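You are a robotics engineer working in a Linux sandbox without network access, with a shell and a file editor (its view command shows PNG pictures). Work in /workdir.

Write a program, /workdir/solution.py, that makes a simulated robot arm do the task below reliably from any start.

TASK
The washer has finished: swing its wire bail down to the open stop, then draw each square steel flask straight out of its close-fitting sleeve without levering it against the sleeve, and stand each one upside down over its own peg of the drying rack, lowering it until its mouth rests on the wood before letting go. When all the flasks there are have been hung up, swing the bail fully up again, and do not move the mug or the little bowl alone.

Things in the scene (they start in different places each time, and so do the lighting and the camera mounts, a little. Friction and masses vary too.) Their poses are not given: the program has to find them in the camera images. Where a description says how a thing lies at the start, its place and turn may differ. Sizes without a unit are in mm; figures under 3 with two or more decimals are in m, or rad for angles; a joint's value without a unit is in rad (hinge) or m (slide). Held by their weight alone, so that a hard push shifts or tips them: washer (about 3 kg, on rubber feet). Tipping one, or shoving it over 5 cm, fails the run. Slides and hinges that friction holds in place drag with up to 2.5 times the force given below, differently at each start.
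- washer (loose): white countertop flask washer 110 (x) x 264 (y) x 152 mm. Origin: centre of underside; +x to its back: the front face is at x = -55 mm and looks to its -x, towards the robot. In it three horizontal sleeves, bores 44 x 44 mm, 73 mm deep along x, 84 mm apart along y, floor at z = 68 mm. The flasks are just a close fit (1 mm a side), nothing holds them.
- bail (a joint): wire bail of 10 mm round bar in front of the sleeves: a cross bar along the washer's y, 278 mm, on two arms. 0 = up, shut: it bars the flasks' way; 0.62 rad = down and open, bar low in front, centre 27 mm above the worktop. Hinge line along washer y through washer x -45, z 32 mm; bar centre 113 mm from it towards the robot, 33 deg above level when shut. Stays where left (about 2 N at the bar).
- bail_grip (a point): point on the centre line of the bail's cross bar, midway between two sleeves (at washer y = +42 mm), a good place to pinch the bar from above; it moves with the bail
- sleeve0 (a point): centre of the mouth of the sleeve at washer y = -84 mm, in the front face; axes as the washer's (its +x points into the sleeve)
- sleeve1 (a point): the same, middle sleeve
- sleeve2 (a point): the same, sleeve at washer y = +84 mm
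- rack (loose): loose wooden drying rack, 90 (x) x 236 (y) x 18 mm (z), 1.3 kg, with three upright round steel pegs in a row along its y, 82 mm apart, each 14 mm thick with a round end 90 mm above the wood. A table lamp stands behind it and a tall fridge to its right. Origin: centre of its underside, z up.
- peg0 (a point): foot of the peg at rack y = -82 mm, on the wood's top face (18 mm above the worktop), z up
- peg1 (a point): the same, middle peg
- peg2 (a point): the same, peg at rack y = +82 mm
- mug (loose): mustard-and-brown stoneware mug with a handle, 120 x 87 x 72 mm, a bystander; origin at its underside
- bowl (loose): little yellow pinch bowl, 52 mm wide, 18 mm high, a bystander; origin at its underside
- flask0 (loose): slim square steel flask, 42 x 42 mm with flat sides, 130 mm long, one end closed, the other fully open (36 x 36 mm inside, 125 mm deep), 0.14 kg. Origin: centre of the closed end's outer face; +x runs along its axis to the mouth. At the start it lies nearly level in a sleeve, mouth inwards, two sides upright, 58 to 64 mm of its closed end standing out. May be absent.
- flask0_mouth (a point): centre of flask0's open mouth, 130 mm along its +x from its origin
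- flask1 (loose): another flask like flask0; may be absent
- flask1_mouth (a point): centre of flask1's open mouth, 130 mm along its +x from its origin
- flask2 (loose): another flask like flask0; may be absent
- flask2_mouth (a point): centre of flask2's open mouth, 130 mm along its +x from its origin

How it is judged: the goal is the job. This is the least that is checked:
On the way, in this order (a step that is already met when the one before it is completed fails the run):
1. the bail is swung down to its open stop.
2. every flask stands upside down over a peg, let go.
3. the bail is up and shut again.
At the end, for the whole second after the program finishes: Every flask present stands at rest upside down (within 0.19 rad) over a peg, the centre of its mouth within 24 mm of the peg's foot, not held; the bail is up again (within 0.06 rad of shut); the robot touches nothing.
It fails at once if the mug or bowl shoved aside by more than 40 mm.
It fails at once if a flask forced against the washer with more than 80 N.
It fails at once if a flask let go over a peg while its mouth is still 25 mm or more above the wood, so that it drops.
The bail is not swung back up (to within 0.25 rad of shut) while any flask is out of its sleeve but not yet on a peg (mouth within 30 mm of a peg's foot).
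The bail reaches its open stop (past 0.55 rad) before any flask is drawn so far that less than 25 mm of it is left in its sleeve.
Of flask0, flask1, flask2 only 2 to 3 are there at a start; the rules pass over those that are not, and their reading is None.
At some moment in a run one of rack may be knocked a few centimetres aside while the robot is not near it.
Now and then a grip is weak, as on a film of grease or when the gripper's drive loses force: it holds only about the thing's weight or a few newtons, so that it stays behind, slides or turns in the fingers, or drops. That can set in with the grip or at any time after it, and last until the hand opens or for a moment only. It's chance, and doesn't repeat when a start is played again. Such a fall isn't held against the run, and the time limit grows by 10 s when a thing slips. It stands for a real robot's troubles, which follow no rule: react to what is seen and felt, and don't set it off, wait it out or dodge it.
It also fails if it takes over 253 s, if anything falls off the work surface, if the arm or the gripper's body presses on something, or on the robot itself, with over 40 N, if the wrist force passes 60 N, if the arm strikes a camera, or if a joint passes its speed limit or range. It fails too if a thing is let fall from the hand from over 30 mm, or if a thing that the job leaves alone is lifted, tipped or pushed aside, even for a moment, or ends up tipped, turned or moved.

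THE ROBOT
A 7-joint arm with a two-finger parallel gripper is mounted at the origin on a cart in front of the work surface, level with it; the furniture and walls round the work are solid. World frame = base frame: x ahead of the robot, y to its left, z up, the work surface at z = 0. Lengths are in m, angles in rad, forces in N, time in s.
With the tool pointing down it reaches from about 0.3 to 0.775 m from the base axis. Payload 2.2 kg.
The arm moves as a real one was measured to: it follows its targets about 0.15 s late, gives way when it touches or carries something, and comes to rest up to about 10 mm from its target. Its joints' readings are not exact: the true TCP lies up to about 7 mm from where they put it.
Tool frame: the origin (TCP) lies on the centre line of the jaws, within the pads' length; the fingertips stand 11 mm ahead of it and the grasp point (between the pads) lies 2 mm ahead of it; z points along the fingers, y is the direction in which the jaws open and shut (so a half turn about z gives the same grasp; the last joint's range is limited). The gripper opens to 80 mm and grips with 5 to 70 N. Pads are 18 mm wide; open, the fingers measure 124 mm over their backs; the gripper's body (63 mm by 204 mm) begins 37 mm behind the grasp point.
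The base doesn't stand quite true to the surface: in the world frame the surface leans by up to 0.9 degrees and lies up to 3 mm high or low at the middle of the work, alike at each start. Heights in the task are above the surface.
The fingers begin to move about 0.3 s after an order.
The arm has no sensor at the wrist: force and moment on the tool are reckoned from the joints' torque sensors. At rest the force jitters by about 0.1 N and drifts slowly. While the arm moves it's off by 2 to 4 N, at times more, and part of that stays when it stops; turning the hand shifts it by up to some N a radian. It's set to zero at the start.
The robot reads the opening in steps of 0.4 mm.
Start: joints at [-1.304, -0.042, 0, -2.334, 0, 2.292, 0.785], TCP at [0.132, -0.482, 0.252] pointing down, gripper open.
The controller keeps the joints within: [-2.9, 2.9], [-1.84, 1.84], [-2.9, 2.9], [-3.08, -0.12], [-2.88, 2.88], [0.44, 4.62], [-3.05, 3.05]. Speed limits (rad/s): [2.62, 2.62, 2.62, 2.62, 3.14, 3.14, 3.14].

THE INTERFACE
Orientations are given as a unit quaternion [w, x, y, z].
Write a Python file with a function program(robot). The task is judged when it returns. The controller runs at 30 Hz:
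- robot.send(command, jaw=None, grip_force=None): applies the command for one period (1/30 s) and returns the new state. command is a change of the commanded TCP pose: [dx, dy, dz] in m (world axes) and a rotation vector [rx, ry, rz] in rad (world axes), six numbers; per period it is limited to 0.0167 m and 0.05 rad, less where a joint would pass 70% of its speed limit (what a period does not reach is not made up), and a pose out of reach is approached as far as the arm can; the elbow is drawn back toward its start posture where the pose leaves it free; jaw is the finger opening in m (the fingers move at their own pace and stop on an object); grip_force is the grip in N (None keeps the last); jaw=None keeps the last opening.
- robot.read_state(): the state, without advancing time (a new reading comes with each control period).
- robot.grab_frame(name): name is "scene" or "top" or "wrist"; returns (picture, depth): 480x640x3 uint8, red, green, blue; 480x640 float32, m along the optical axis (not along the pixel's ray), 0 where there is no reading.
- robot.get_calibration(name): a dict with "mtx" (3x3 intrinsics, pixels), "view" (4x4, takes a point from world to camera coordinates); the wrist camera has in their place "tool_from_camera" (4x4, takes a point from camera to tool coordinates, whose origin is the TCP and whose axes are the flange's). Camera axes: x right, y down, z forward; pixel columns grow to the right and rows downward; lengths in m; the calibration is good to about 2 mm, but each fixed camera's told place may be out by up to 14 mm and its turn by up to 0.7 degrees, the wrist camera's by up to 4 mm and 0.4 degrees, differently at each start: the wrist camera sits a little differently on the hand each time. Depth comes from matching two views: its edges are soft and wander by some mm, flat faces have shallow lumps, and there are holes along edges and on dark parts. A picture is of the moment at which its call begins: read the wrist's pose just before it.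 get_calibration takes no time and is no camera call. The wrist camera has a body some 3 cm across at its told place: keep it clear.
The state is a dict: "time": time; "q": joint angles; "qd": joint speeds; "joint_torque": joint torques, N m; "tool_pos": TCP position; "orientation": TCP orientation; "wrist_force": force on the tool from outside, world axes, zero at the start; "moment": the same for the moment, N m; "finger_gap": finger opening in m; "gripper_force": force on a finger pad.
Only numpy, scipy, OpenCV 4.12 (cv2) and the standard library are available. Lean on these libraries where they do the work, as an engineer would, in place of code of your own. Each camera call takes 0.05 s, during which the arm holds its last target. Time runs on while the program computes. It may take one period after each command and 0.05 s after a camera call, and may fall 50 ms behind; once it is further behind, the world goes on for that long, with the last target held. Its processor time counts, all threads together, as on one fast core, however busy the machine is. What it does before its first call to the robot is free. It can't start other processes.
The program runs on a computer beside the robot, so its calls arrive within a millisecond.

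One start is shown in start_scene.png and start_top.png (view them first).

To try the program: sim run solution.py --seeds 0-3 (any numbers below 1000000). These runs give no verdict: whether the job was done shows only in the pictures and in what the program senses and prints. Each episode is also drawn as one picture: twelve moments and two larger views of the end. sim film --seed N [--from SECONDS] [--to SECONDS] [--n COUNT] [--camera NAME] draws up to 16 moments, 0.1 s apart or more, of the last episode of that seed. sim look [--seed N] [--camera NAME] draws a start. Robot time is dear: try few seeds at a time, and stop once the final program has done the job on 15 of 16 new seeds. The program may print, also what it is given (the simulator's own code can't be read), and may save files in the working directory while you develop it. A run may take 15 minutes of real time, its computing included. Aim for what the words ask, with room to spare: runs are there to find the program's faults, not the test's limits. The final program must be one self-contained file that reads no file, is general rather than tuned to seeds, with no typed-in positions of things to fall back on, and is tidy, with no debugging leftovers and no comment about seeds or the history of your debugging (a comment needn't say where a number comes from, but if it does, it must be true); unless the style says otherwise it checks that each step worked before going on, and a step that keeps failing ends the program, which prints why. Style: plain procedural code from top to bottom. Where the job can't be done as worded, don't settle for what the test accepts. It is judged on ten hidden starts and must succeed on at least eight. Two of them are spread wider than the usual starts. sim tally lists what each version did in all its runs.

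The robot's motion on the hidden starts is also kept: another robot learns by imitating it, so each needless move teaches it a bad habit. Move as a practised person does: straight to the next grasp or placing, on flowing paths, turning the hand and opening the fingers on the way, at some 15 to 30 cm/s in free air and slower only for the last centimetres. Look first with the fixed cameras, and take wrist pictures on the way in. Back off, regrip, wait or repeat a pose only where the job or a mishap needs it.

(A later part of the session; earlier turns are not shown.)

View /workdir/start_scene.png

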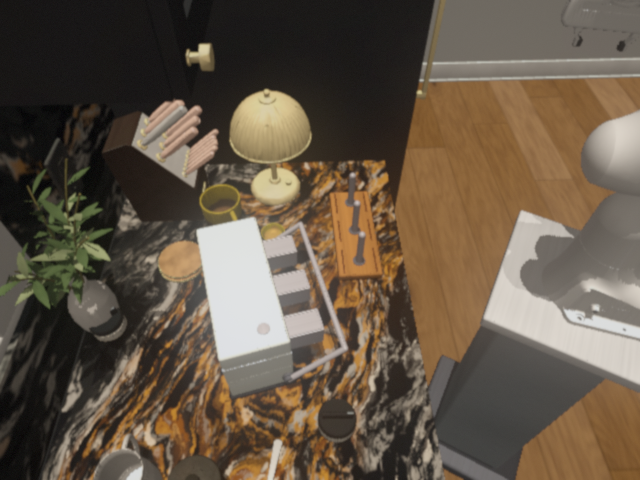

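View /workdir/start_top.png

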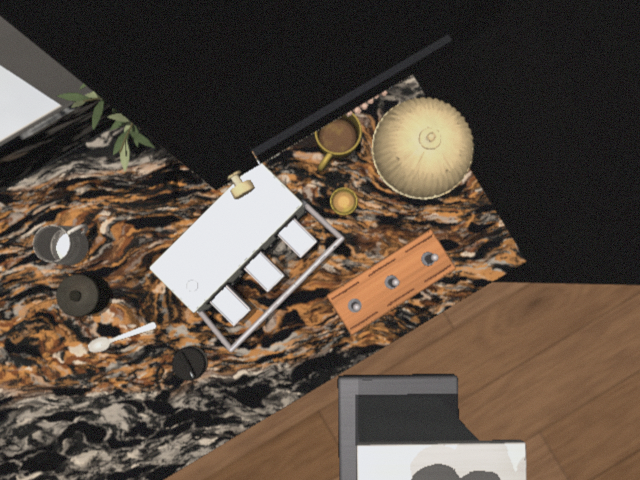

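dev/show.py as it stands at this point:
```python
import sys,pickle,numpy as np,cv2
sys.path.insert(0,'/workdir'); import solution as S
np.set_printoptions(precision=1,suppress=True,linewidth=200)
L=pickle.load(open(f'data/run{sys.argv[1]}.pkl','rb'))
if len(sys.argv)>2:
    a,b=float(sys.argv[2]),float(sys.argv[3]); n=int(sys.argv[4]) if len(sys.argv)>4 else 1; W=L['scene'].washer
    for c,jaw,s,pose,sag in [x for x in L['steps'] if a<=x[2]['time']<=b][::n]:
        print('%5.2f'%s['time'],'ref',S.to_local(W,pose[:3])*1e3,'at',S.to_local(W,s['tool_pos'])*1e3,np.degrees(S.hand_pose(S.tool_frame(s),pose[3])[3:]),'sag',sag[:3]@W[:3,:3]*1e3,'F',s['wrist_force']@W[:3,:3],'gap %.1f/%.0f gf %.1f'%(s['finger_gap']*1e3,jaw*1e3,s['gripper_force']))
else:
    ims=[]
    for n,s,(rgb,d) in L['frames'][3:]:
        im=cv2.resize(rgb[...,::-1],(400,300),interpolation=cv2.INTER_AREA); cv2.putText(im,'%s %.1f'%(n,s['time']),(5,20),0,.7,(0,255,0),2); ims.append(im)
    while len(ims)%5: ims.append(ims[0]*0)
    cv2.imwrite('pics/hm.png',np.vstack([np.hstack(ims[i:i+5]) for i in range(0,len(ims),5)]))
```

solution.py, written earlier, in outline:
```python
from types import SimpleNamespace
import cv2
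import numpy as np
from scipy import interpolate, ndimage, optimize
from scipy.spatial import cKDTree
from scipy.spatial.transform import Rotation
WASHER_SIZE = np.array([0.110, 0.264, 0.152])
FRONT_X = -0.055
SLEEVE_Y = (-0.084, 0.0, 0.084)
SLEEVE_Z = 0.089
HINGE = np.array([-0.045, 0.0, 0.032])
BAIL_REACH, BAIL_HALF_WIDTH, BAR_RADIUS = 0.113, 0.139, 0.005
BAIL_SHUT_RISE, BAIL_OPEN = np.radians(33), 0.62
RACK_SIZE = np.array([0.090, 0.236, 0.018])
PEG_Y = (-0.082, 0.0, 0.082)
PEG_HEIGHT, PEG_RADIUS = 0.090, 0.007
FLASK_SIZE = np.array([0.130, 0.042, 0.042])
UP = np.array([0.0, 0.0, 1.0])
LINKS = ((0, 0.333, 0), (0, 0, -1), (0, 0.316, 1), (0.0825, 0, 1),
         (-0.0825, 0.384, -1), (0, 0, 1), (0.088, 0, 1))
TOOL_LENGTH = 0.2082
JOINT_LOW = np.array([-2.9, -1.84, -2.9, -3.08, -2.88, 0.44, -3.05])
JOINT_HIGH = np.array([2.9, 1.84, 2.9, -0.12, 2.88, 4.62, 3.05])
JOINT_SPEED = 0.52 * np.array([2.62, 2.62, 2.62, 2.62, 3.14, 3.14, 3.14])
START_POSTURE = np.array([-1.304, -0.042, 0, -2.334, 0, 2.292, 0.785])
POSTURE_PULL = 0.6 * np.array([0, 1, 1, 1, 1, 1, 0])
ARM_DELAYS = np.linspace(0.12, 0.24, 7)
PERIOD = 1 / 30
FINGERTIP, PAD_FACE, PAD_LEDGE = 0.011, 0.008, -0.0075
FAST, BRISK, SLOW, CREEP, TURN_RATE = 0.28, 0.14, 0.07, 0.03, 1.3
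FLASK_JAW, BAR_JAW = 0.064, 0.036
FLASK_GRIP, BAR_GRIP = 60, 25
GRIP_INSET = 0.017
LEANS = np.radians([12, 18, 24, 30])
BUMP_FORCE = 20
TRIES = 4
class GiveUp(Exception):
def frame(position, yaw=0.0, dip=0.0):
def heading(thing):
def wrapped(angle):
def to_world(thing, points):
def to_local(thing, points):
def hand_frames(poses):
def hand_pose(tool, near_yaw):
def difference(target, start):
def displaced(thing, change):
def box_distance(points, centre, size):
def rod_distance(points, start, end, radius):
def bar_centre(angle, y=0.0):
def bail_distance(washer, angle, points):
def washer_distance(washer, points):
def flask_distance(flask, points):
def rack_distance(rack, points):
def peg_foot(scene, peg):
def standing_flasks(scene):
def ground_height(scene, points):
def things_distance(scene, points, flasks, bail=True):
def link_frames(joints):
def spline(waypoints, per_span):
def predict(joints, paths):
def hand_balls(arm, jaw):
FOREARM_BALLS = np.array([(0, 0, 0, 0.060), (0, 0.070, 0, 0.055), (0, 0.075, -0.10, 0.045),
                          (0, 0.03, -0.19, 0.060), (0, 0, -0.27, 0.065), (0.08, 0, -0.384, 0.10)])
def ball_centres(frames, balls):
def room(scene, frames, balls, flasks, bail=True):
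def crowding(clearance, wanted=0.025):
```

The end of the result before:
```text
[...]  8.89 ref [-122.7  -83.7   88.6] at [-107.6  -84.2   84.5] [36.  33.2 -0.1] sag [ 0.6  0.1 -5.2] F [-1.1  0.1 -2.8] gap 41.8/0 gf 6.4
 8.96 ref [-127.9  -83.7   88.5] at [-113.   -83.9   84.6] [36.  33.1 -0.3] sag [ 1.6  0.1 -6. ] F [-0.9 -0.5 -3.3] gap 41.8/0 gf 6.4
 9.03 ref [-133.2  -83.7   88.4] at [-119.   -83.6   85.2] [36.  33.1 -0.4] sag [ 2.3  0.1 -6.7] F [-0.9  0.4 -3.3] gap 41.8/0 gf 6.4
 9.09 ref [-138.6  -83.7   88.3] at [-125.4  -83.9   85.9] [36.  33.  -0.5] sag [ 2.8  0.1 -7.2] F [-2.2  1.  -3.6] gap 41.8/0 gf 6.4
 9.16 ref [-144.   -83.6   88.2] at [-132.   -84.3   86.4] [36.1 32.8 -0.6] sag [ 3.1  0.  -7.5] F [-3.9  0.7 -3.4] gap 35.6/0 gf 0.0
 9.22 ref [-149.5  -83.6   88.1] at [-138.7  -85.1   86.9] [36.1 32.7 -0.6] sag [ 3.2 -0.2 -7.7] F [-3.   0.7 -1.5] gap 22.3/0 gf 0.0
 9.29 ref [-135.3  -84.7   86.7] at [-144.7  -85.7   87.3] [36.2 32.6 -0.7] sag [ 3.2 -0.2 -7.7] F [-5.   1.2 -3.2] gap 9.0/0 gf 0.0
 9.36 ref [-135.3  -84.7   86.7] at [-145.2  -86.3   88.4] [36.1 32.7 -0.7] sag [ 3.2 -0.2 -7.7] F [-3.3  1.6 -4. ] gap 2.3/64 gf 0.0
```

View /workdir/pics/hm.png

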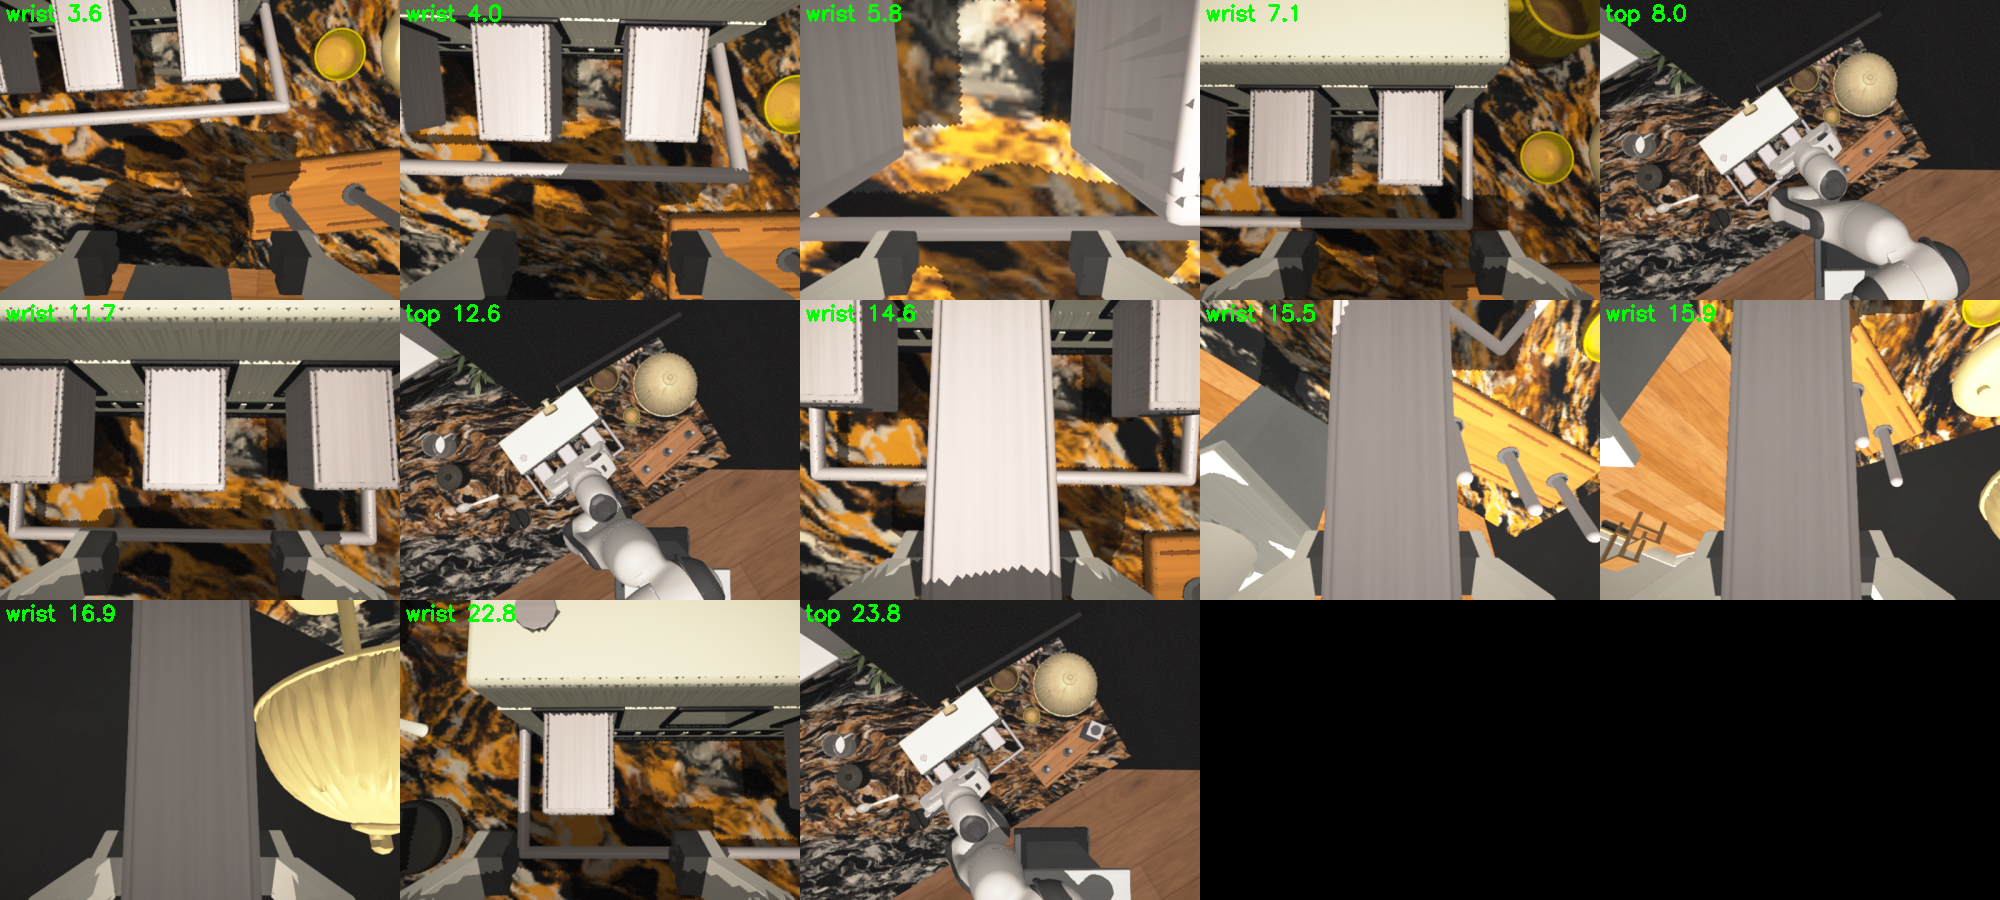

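```bash
cd /workdir; python3 dev/show.py 0 12.7 14.8 2;  python3 dev/show.py 0 16.6 19.8 3; python3 dev/show.py 0 23.9 25.1 3
```

```bash
cd /workdir; cat > dev/hyst.py <<'E'
import sys,pickle,numpy as np
sys.path.insert(0,'/workdir'); import solution as S
from scipy.optimize import least_squares
np.set_printoptions(precision=4,suppress=True,linewidth=200)
def load(k):
    L=pickle.load(open(f'data/run{k}.pkl','rb')); st=L['steps']
    t=np.array([x[2]['time'] for x in st]); Q=np.array([x[2]['q'] for x in st])
    C=[S.tool_frame(L['frames'][0][1])]
    for x in st: C.append(S.displaced(C[-1],x[0]))
    C=np.array(C[1:]); F=S.link_frames(Q); ax=F[:,:7,:3,2]; J=np.concatenate([np.cross(ax,F[:,7:,:3,3]-F[:,:7,:3,3]),ax],2).transpose(0,2,1)
    # instantaneous command error, and joint rates
    D=np.linspace(.12,.24,7); E=[]
    for i in range(len(t)):
        due=np.clip(np.searchsorted(t-1/30,t[i]-D)-1,0,None); E.append(S.difference(F[i,7],C[due].mean(0)))
    QD=np.array([x[2]['qd'] for x in st]); Fo=np.array([x[2]['wrist_force'] for x in st])
    return t,Q,QD,J,np.array(E),Fo
if __name__=='__main__':
  t,Q,QD,J,E,Fo=load(0); W=np.array([1,1,1,.2,.2,.2]); ok=(np.linalg.norm(Fo,axis=1)<6.5)&(t>1.2)
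  def Z(w):
    z=np.zeros(7);o=[];dq=np.diff(Q,axis=0,prepend=Q[:1])
    for d in dq: z=z+(np.sign(d)-z)*(1-np.exp(-abs(d)/w)); o.append(z)
    return np.array(o)
  print('raw',(E*W)[ok].std(0)*1e3)
  for w in (.0003,.001,.003,.01,.03):
    z=Z(w); A=np.concatenate([J*z[:,None],J*QD[:,None],J*np.gradient(QD,t,axis=0)[:,None],J],2)*W[:,None]
    x=np.linalg.lstsq(A[ok].reshape(-1,28),(E*W)[ok].ravel(),rcond=None)[0]; r=(E*W-A@x)
    print(w,r[ok].std(0)*1e3); print(x.reshape(4,7))
E
python3 dev/hyst.py
```

```text
12.77 ref [-102.5    1.5   88.4] at [-97.6   1.   84.9] [35.8 33.5  0.1] sag [-6.9  1.1 -1.7] F [-3.2  0.8 -3.7] gap 55.5/0 gf 0.0
12.83 ref [-102.5    1.5   88.4] at [-97.6   1.   84.9] [35.8 33.5  0.1] sag [-6.9  1.1 -1.7] F [-3.3  1.2 -3.4] gap 49.3/0 gf 0.0
12.90 ref [-102.5    1.5   88.4] at [-97.6   0.9  84.8] [35.8 33.5  0. ] sag [-6.9  1.1 -1.7] F [-3.1  1.5 -3.8] gap 42.6/0 gf 0.0
12.97 ref [-102.5    1.5   88.4] at [-97.6   0.8  84.9] [35.8 33.5  0. ] sag [-6.9  1.1 -1.7] F [-3.1  1.1 -4. ] gap 41.8/0 gf 59.9
13.03 ref [-102.5    1.5   88.4] at [-97.6   0.9  84.9] [35.8 33.5  0. ] sag [-6.1  1.  -2.3] F [-3.   1.2 -3.9] gap 41.8/0 gf 59.9
13.10 ref [-102.6    1.5   88.4] at [-97.6   0.8  84.9] [35.8 33.5  0. ] sag [-4.9  0.8 -3.2] F [-3.   1.3 -3.8] gap 41.8/0 gf 59.9
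13.17 ref [-103.5    1.5   88.4] at [-97.6   0.9  84.9] [35.8 33.5  0. ] sag [-4.   0.7 -3.8] F [-3.1  1.3 -3.8] gap 41.8/0 gf 59.9
13.23 ref [-105.6    1.5   88.4] at [-97.6   0.8  84.9] [35.8 33.5  0. ] sag [-3.2  0.6 -4.4] F [-2.2  1.  -4.5] gap 41.8/0 gf 59.9
13.30 ref [-109.1    1.5   88.3] at [-98.1   0.9  84.9] [35.9 33.4 -0. ] sag [-2.2  0.5 -5. ] F [-1.5  1.7 -4.7] gap 41.8/0 gf 59.9
13.37 ref [-113.8    1.6   88.2] at [-100.     1.    84.8] [35.8 33.4 -0. ] sag [-1.1  0.4 -5.7] F [ 0.3 -0.1 -5.1] gap 41.8/0 gf 59.9
13.43 ref [-118.8    1.6   88.1] at [-103.8    1.2   84.7] [35.9 33.3 -0. ] sag [ 0.   0.3 -6.3] F [-0.9 -0.2 -2.4] gap 41.8/0 gf 59.9
13.50 ref [-124.     1.6   88. ] at [-109.1    1.4   84.5] [35.9 33.2 -0.1] sag [ 1.   0.3 -7. ] F [-0.1  0.2 -2.7] gap 41.8/0 gf 59.9
13.57 ref [-129.2    1.6   87.9] at [-115.5    1.7   84.4] [35.9 33.1 -0.1] sag [ 1.6  0.3 -7.6] F [-0.5  0.3 -5.1] gap 41.8/0 gf 59.9
13.63 ref [-134.6    1.7   87.8] at [-122.3    1.9   84.4] [35.9 32.9 -0.1] sag [ 2.1  0.3 -8.3] F [-0.3  0.2 -3.5] gap 41.8/0 gf 59.9
13.70 ref [-139.9    1.7   87.7] at [-129.2    2.2   84.4] [35.9 32.8 -0.2] sag [ 2.1  0.4 -8.9] F [-1.5 -0.5 -3.7] gap 41.8/0 gf 59.9
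13.77 ref [-145.4    1.7   87.6] at [-135.7    2.3   84.6] [35.9 32.7 -0.2] sag [ 1.9  0.6 -9.5] F [-4.   1.5 -2.8] gap 41.8/0 gf 59.9
13.83 ref [-150.9    1.7   87.5] at [-141.6    2.4   85.2] [35.9 32.6 -0.2] sag [  1.6   0.7 -10. ] F [-1.1 -0.9 -4.1] gap 41.8/0 gf 59.9
13.90 ref [-156.4    1.8   87.4] at [-147.1    2.5   85.8] [35.9 32.6 -0.3] sag [  1.3   0.8 -10.3] F [-2.6  1.7 -5.7] gap 41.8/0 gf 59.9
13.97 ref [-161.9    1.8   87.2] at [-152.6    2.6   85.9] [35.9 32.6 -0.3] sag [  1.    1.  -10.5] F [-1.6  0.1 -4.7] gap 41.8/0 gf 59.9
14.03 ref [-167.5    1.8   87.1] at [-158.1    2.5   85.9] [35.8 32.5 -0.3] sag [  0.8   1.1 -10.8] F [-2.   1.4 -5.9] gap 41.8/0 gf 59.9
14.10 ref [-173.5    1.9   87. ] at [-163.4    2.2   85.8] [35.8 32.6 -0.3] sag [  0.6   1.2 -11.1] F [-1.1  1.  -5.5] gap 41.8/0 gf 59.9
14.17 ref [-178.5    1.9   89.3] at [-168.7    1.8   86. ] [35.8 32.7 -0.4] sag [  0.4   1.2 -11.3] F [-1.3  2.  -4.8] gap 41.8/0 gf 59.9
14.23 ref [-180.9    1.9   93.7] at [-174.     1.3   86.4] [35.9 32.5 -0.4] sag [  0.3   1.1 -11.5] F [-2.7  0.  -6.6] gap 41.8/0 gf 59.9
14.30 ref [-182.5    1.9   99.1] at [-176.9    0.8   89. ] [36.2 32.4 -0.5] sag [  0.4   0.9 -11.6] F [-3.2  0.3 -6.2] gap 41.8/0 gf 59.9
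14.37 ref [-183.6    1.9  105.3] at [-178.     0.4   92.6] [36.7 31.4 -0.7] sag [  0.9   0.7 -11.8] F [-3.  -1.7 -6.4] gap 41.8/0 gf 59.9
14.43 ref [-184.3    1.9  111.9] at [-178.2    0.9   97.6] [36.9 29.5 -0.6] sag [  1.7   0.4 -12.2] F [-3.4 -1.3 -5.6] gap 41.8/0 gf 59.9
14.50 ref [-184.8    1.9  118.9] at [-178.1    3.   104.7] [36.9 26.9 -0.2] sag [  2.7   0.4 -12.6] F [-3.2  1.2 -5.8] gap 41.8/0 gf 59.9
14.57 ref [-185.1    1.9  126.2] at [-178.1    5.1  113.7] [36.7 23.9  0.2] sag [  3.8   1.  -12.4] F [-3.4  0.6 -5. ] gap 41.8/0 gf 59.9
14.63 ref [-185.9    0.9  134. ] at [-178.8    4.8  124. ] [36.8 20.6  0.1] sag [  5.    1.8 -11.7] F [-4.5  3.2 -7. ] gap 41.8/0 gf 59.9
14.75 ref [-187.2   -2.3  142.2] at [-183.3   -2.   141.2] [36.4 14.6 -0.4] sag [ 5.8  1.6 -9.9] F [-2.4 -0.2 -4.8] gap 41.8/0 gf 59.9
16.62 ref [-248.5 -279.6  264.6] at [-257.1 -262.4  269.2] [136.8 -49.3   0.6] sag [-0.4 -5.8 -4.9] F [-3.4 -1.6 -2.2] gap 41.8/0 gf 59.9
16.72 ref [-246.7 -292.   262.4] at [-256.7 -272.9  269.6] [142.2 -51.9   1. ] sag [-2.3 -5.4 -3.6] F [-3.1 -3.3 -2.5] gap 41.8/0 gf 59.9
16.82 ref [-245.  -303.2  259.3] at [-256.3 -282.3  267.1] [146.7 -54.1   1.3] sag [-4.7 -3.9 -2.4] F [-2.8 -0.  -4.4] gap 41.8/0 gf 59.9
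16.97 ref [-243.5 -313.3  254.4] at [-251.8 -298.7  261. ] [152.  -57.2   1.4] sag [-7.2 -1.8 -1.5] F [-2.5  0.4 -2.5] gap 41.8/0 gf 59.9
17.07 ref [-242.3 -321.4  246.2] at [-248.1 -308.6  255. ] [154.2 -58.3   1.3] sag [-8.9 -0.1 -1. ] F [-2.4 -2.5 -3.1] gap 41.8/0 gf 59.9
17.17 ref [-242.  -323.1  233.8] at [-244.  -316.   247.6] [156.2 -59.4   1.1] sag [-9.4  0.5 -1.4] F [-1.8 -2.  -3.8] gap 41.8/0 gf 59.9
17.27 ref [-242.  -323.1  223.2] at [-242.  -319.8  235.5] [156.9 -59.5   0.5] sag [-9.3  1.3 -1.9] F [-2.9 -3.2 -3.1] gap 41.8/0 gf 59.9
17.37 ref [-242.  -323.1  213.6] at [-241.  -320.5  222.3] [156.9 -58.9  -0. ] sag [-9.1  2.1 -2.8] F [-3.2 -0.4 -2.6] gap 41.8/0 gf 59.9
17.47 ref [-242.  -323.1  204.1] at [-240.4 -320.6  212. ] [156.7 -58.3  -0.4] sag [-8.7  2.8 -4.2] F [-2.8 -2.1 -4.4] gap 41.8/0 gf 59.9
17.57 ref [-242.  -323.1  194.1] at [-240.  -321.   204.2] [156.5 -58.3  -0.5] sag [-8.2  3.4 -5.1] F [-1.9 -1.7 -3.3] gap 41.8/0 gf 59.9
17.67 ref [-242.  -323.1  183.1] at [-239.7 -321.6  196.6] [156.4 -58.6  -0.5] sag [-7.6  3.9 -5.4] F [-2.7 -2.5 -2.2] gap 41.8/0 gf 59.9
17.77 ref [-242.  -323.1  171.4] at [-239.7 -322.3  187.3] [156.2 -58.9  -0.4] sag [-6.9  4.1 -5.1] F [-1.3 -2.  -3.8] gap 41.8/0 gf 59.9
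17.87 ref [-242.  -323.1  160.5] at [-240.2 -322.9  175.7] [156.2 -59.1  -0.2] sag [-6.4  4.2 -4.8] F [-1.9 -0.5 -3.5] gap 41.8/0 gf 59.9
17.97 ref [-242.  -323.1  151.3] at [-241.  -323.1  163.3] [156.1 -59.3   0. ] sag [-6.1  4.2 -4.9] F [-3.6 -2.3 -2.2] gap 41.8/0 gf 59.9
18.07 ref [-242.  -323.1  144.2] at [-241.7 -322.9  152.6] [156.1 -59.4   0.2] sag [-6.   4.2 -5.2] F [-3.2 -3.  -4.6] gap 41.8/0 gf 59.9
18.17 ref [-242.  -323.1  138.9] at [-242.1 -322.7  145. ] [156.  -59.5   0.2] sag [-6.   4.2 -5.2] F [-1.9 -4.  -3.2] gap 41.8/0 gf 59.9
18.27 ref [-242.  -323.1  135.1] at [-242.2 -322.5  140.3] [156.  -59.6   0.1] sag [-6.   4.2 -5.2] F [-2.  -3.5 -2.3] gap 41.8/0 gf 59.9
18.37 ref [-242.  -323.1  133. ] at [-242.2 -322.6  137.4] [155.9 -59.7   0. ] sag [-6.   4.2 -5.2] F [-1.2 -4.1 -2.5] gap 41.8/0 gf 59.9
18.47 ref [-242.  -323.1  130.4] at [-242.  -322.8  135.6] [155.8 -59.8  -0. ] sag [-6.   4.2 -5.2] F [-2.7 -4.2 -3.8] gap 41.8/0 gf 59.9
18.57 ref [-242.  -323.1  127.4] at [-242.  -322.8  133.9] [155.8 -59.8  -0.1] sag [-6.   4.2 -5.2] F [-2.5 -3.7 -3.3] gap 41.8/0 gf 59.9
18.67 ref [-242.  -323.1  124.4] at [-242.3 -322.7  131.4] [155.8 -59.8  -0.1] sag [-6.   4.2 -5.2] F [-2.3 -0.4 -3.8] gap 41.8/0 gf 59.9
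18.77 ref [-242.  -323.1  121.4] at [-242.4 -322.6  128.3] [155.9 -59.8  -0. ] sag [-6.   4.2 -5.2] F [-2.2 -0.8 -3.6] gap 41.8/0 gf 59.9
18.87 ref [-242.  -323.1  118.4] at [-242.  -323.2  126.6] [155.8 -60.   -0. ] sag [-6.   4.2 -5.2] F [-3.7  0.4  2. ] gap 41.8/0 gf 59.9
18.97 ref [-242.3 -322.8  126.5] at [-241.6 -323.5  126.8] [155.8 -60.2  -0.1] sag [-6.   4.2 -5.2] F [-2.2 -1.1 -3.2] gap 41.8/64 gf 59.9
19.12 ref [-242.3 -322.8  126.5] at [-240.6 -323.5  127.5] [155.7 -60.2  -0.2] sag [-6.   4.2 -5.2] F [-2.8 -1.2 -3.1] gap 41.8/64 gf 59.9
19.23 ref [-242.3 -322.8  126.5] at [-240.6 -323.5  127.5] [155.7 -60.2  -0.2] sag [-6.   4.2 -5.2] F [-3.2 -1.4 -3.3] gap 41.8/64 gf 59.9
19.32 ref [-242.3 -322.8  126.5] at [-240.3 -323.9  127.8] [155.6 -60.3  -0.3] sag [-6.   4.2 -5.2] F [-3.1 -1.7 -0.8] gap 47.3/64 gf 0.0
19.43 ref [-242.3 -322.8  126.5] at [-239.8 -324.3  128.4] [155.6 -60.4  -0.4] sag [-6.   4.2 -5.2] F [-3.8 -1.8 -0.6] gap 56.7/64 gf 0.0
19.52 ref [-242.3 -322.8  126.5] at [-239.7 -324.4  128.5] [155.5 -60.4  -0.4] sag [-6.   4.2 -5.2] F [-3.6 -2.  -1.4] gap 63.0/64 gf 0.0
19.62 ref [-242.3 -322.8  126.5] at [-239.6 -324.3  128.5] [155.5 -60.4  -0.5] sag [-6.   4.2 -5.2] F [-3.7 -2.2 -1.5] gap 63.7/64 gf 0.0
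19.73 ref [-242.3 -322.8  126.6] at [-239.6 -324.3  128.5] [155.5 -60.3  -0.5] sag [-5.2  3.8 -4.6] F [-3.5 -2.1 -1.2] gap 64.1/64 gf 0.0
23.95 ref [-99.1  84.   88.1] at [-94.8  83.8  86.7] [35.6 33.4  0.3] sag [-7.1 -2.  -2.2] F [-2.7  1.6 -1.3] gap 57.1/0 gf 0.0
24.05 ref [-99.1  84.   88.1] at [-94.9  84.1  86.7] [35.5 33.4  0.4] sag [-7.1 -2.  -2.2] F [-2.6  0.4 -1.1] gap 47.3/0 gf 0.0
24.15 ref [-99.1  84.   88.1] at [-94.9  84.5  86.5] [35.5 33.4  0.4] sag [-7.1 -2.  -2.2] F [-2.9  1.7 -1.6] gap 41.8/0 gf 59.6
24.25 ref [-99.1  84.   88.1] at [-94.9  84.4  86.6] [35.5 33.4  0.5] sag [-5.8 -1.8 -2.7] F [-3.5  1.6 -0.8] gap 41.8/0 gf 59.6
24.35 ref [-100.    84.    88.1] at [-95.   85.7  86.6] [35.6 33.4  0.5] sag [-4.6 -1.5 -3.1] F [-2.3  2.  -1.5] gap 41.8/0 gf 7.3
24.45 ref [-103.7   84.    88. ] at [-95.1  85.4  86.4] [35.6 33.4  0.5] sag [-3.6 -1.  -3.5] F [-1.7  2.  -1.7] gap 41.8/0 gf 5.1
24.55 ref [-110.3   84.    87.9] at [-97.2  85.4  85.4] [35.6 33.3  0.5] sag [-2.1 -0.7 -4.1] F [-0.7  1.5 -1.9] gap 41.8/0 gf 5.1
24.65 ref [-117.9   84.    87.7] at [-102.9   85.    83.8] [35.8 33.2  0.4] sag [-0.6 -0.4 -5.1] F [-0.5  1.  -3.4] gap 41.8/0 gf 5.1
24.75 ref [-125.7   84.    87.6] at [-111.3   84.6   82.9] [36.1 33.1  0.4] sag [ 0.7 -0.2 -6.5] F [-1.7  1.6 -3. ] gap 41.8/0 gf 5.1
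24.85 ref [-133.7   84.    87.4] at [-120.5   83.7   83.5] [36.2 33.1  0.3] sag [ 1.5 -0.2 -7.8] F [-1.8  1.5 -3.8] gap 41.8/0 gf 5.1
24.95 ref [-141.8   84.    87.2] at [-129.7   83.9   85.1] [36.3 33.   0.4] sag [ 2.  -0.4 -8.5] F [-0.9  1.2 -2.3] gap 34.8/0 gf 0.0
25.05 ref [-132.8   84.    85.6] at [-139.1   83.7   86.4] [36.4 32.9  0.5] sag [ 2.1 -0.4 -8.7] F [ 0.2  1.3 -1.1] gap 14.9/0 gf 0.0
```

```text
raw [5.8186 3.5032 4.2136 2.8107 3.7827 4.4042]
0.0003 [3.8861 2.8212 3.4781 1.6683 2.0287 1.7567]
[[ 0.0004 -0.0046 -0.0009 -0.0053 -0.006  -0.0195 -0.0143]
 [ 0.0135 -0.0204  0.012  -0.0193 -0.0187 -0.0219 -0.0238]
 [-0.0005 -0.0011 -0.0005  0.0008  0.0014  0.0025  0.0019]
 [-0.0006  0.0033 -0.0002 -0.0005 -0.002   0.0038  0.0052]]
0.001 [3.9777 2.8258 3.5294 1.6601 2.0264 1.7661]
[[ 0.0003 -0.0034 -0.0009 -0.0045 -0.0057 -0.0189 -0.014 ]
 [ 0.0139 -0.0218  0.0124 -0.0206 -0.0189 -0.0223 -0.0242]
 [-0.0005 -0.0011 -0.0005  0.0006  0.0013  0.0021  0.0017]
 [-0.002   0.0032  0.0011 -0.0003 -0.0016  0.0032  0.005 ]]
0.003 [4.0872 2.8244 3.5894 1.6996 2.1185 1.7979]
[[ 0.0005 -0.0027 -0.0006 -0.0038 -0.0051 -0.0175 -0.0131]
 [ 0.0133 -0.0222  0.0115 -0.022  -0.0195 -0.0236 -0.0253]
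 [-0.0006 -0.0011 -0.0006  0.0003  0.0012  0.0017  0.0016]
 [-0.0028  0.0031  0.0019 -0.0003 -0.0012  0.0028  0.005 ]]
0.01 [4.1636 2.8429 3.5982 1.7494 2.2252 1.7847]
[[ 0.001  -0.0032  0.0001 -0.0044 -0.0042 -0.0162 -0.0136]
 [ 0.0115 -0.0204  0.0093 -0.0204 -0.0203 -0.0255 -0.0249]
 [-0.0007 -0.0013 -0.0007 -0.0004  0.001   0.001   0.0013]
 [-0.0037  0.0033  0.003  -0.0003 -0.0008  0.0023  0.0058]]
0.03 [4.1923 2.8364 3.6606 1.8553 2.3374 1.8145]
[[ 0.0018 -0.0043  0.0008 -0.0057 -0.0022 -0.0154 -0.0121]
 [ 0.0086 -0.0186  0.0061 -0.0191 -0.0223 -0.028  -0.0273]
 [-0.0007 -0.0018 -0.0006 -0.0014  0.0009  0.0002  0.001 ]
 [-0.0032  0.0035  0.0027 -0.0003 -0.0009  0.002   0.0071]]
```

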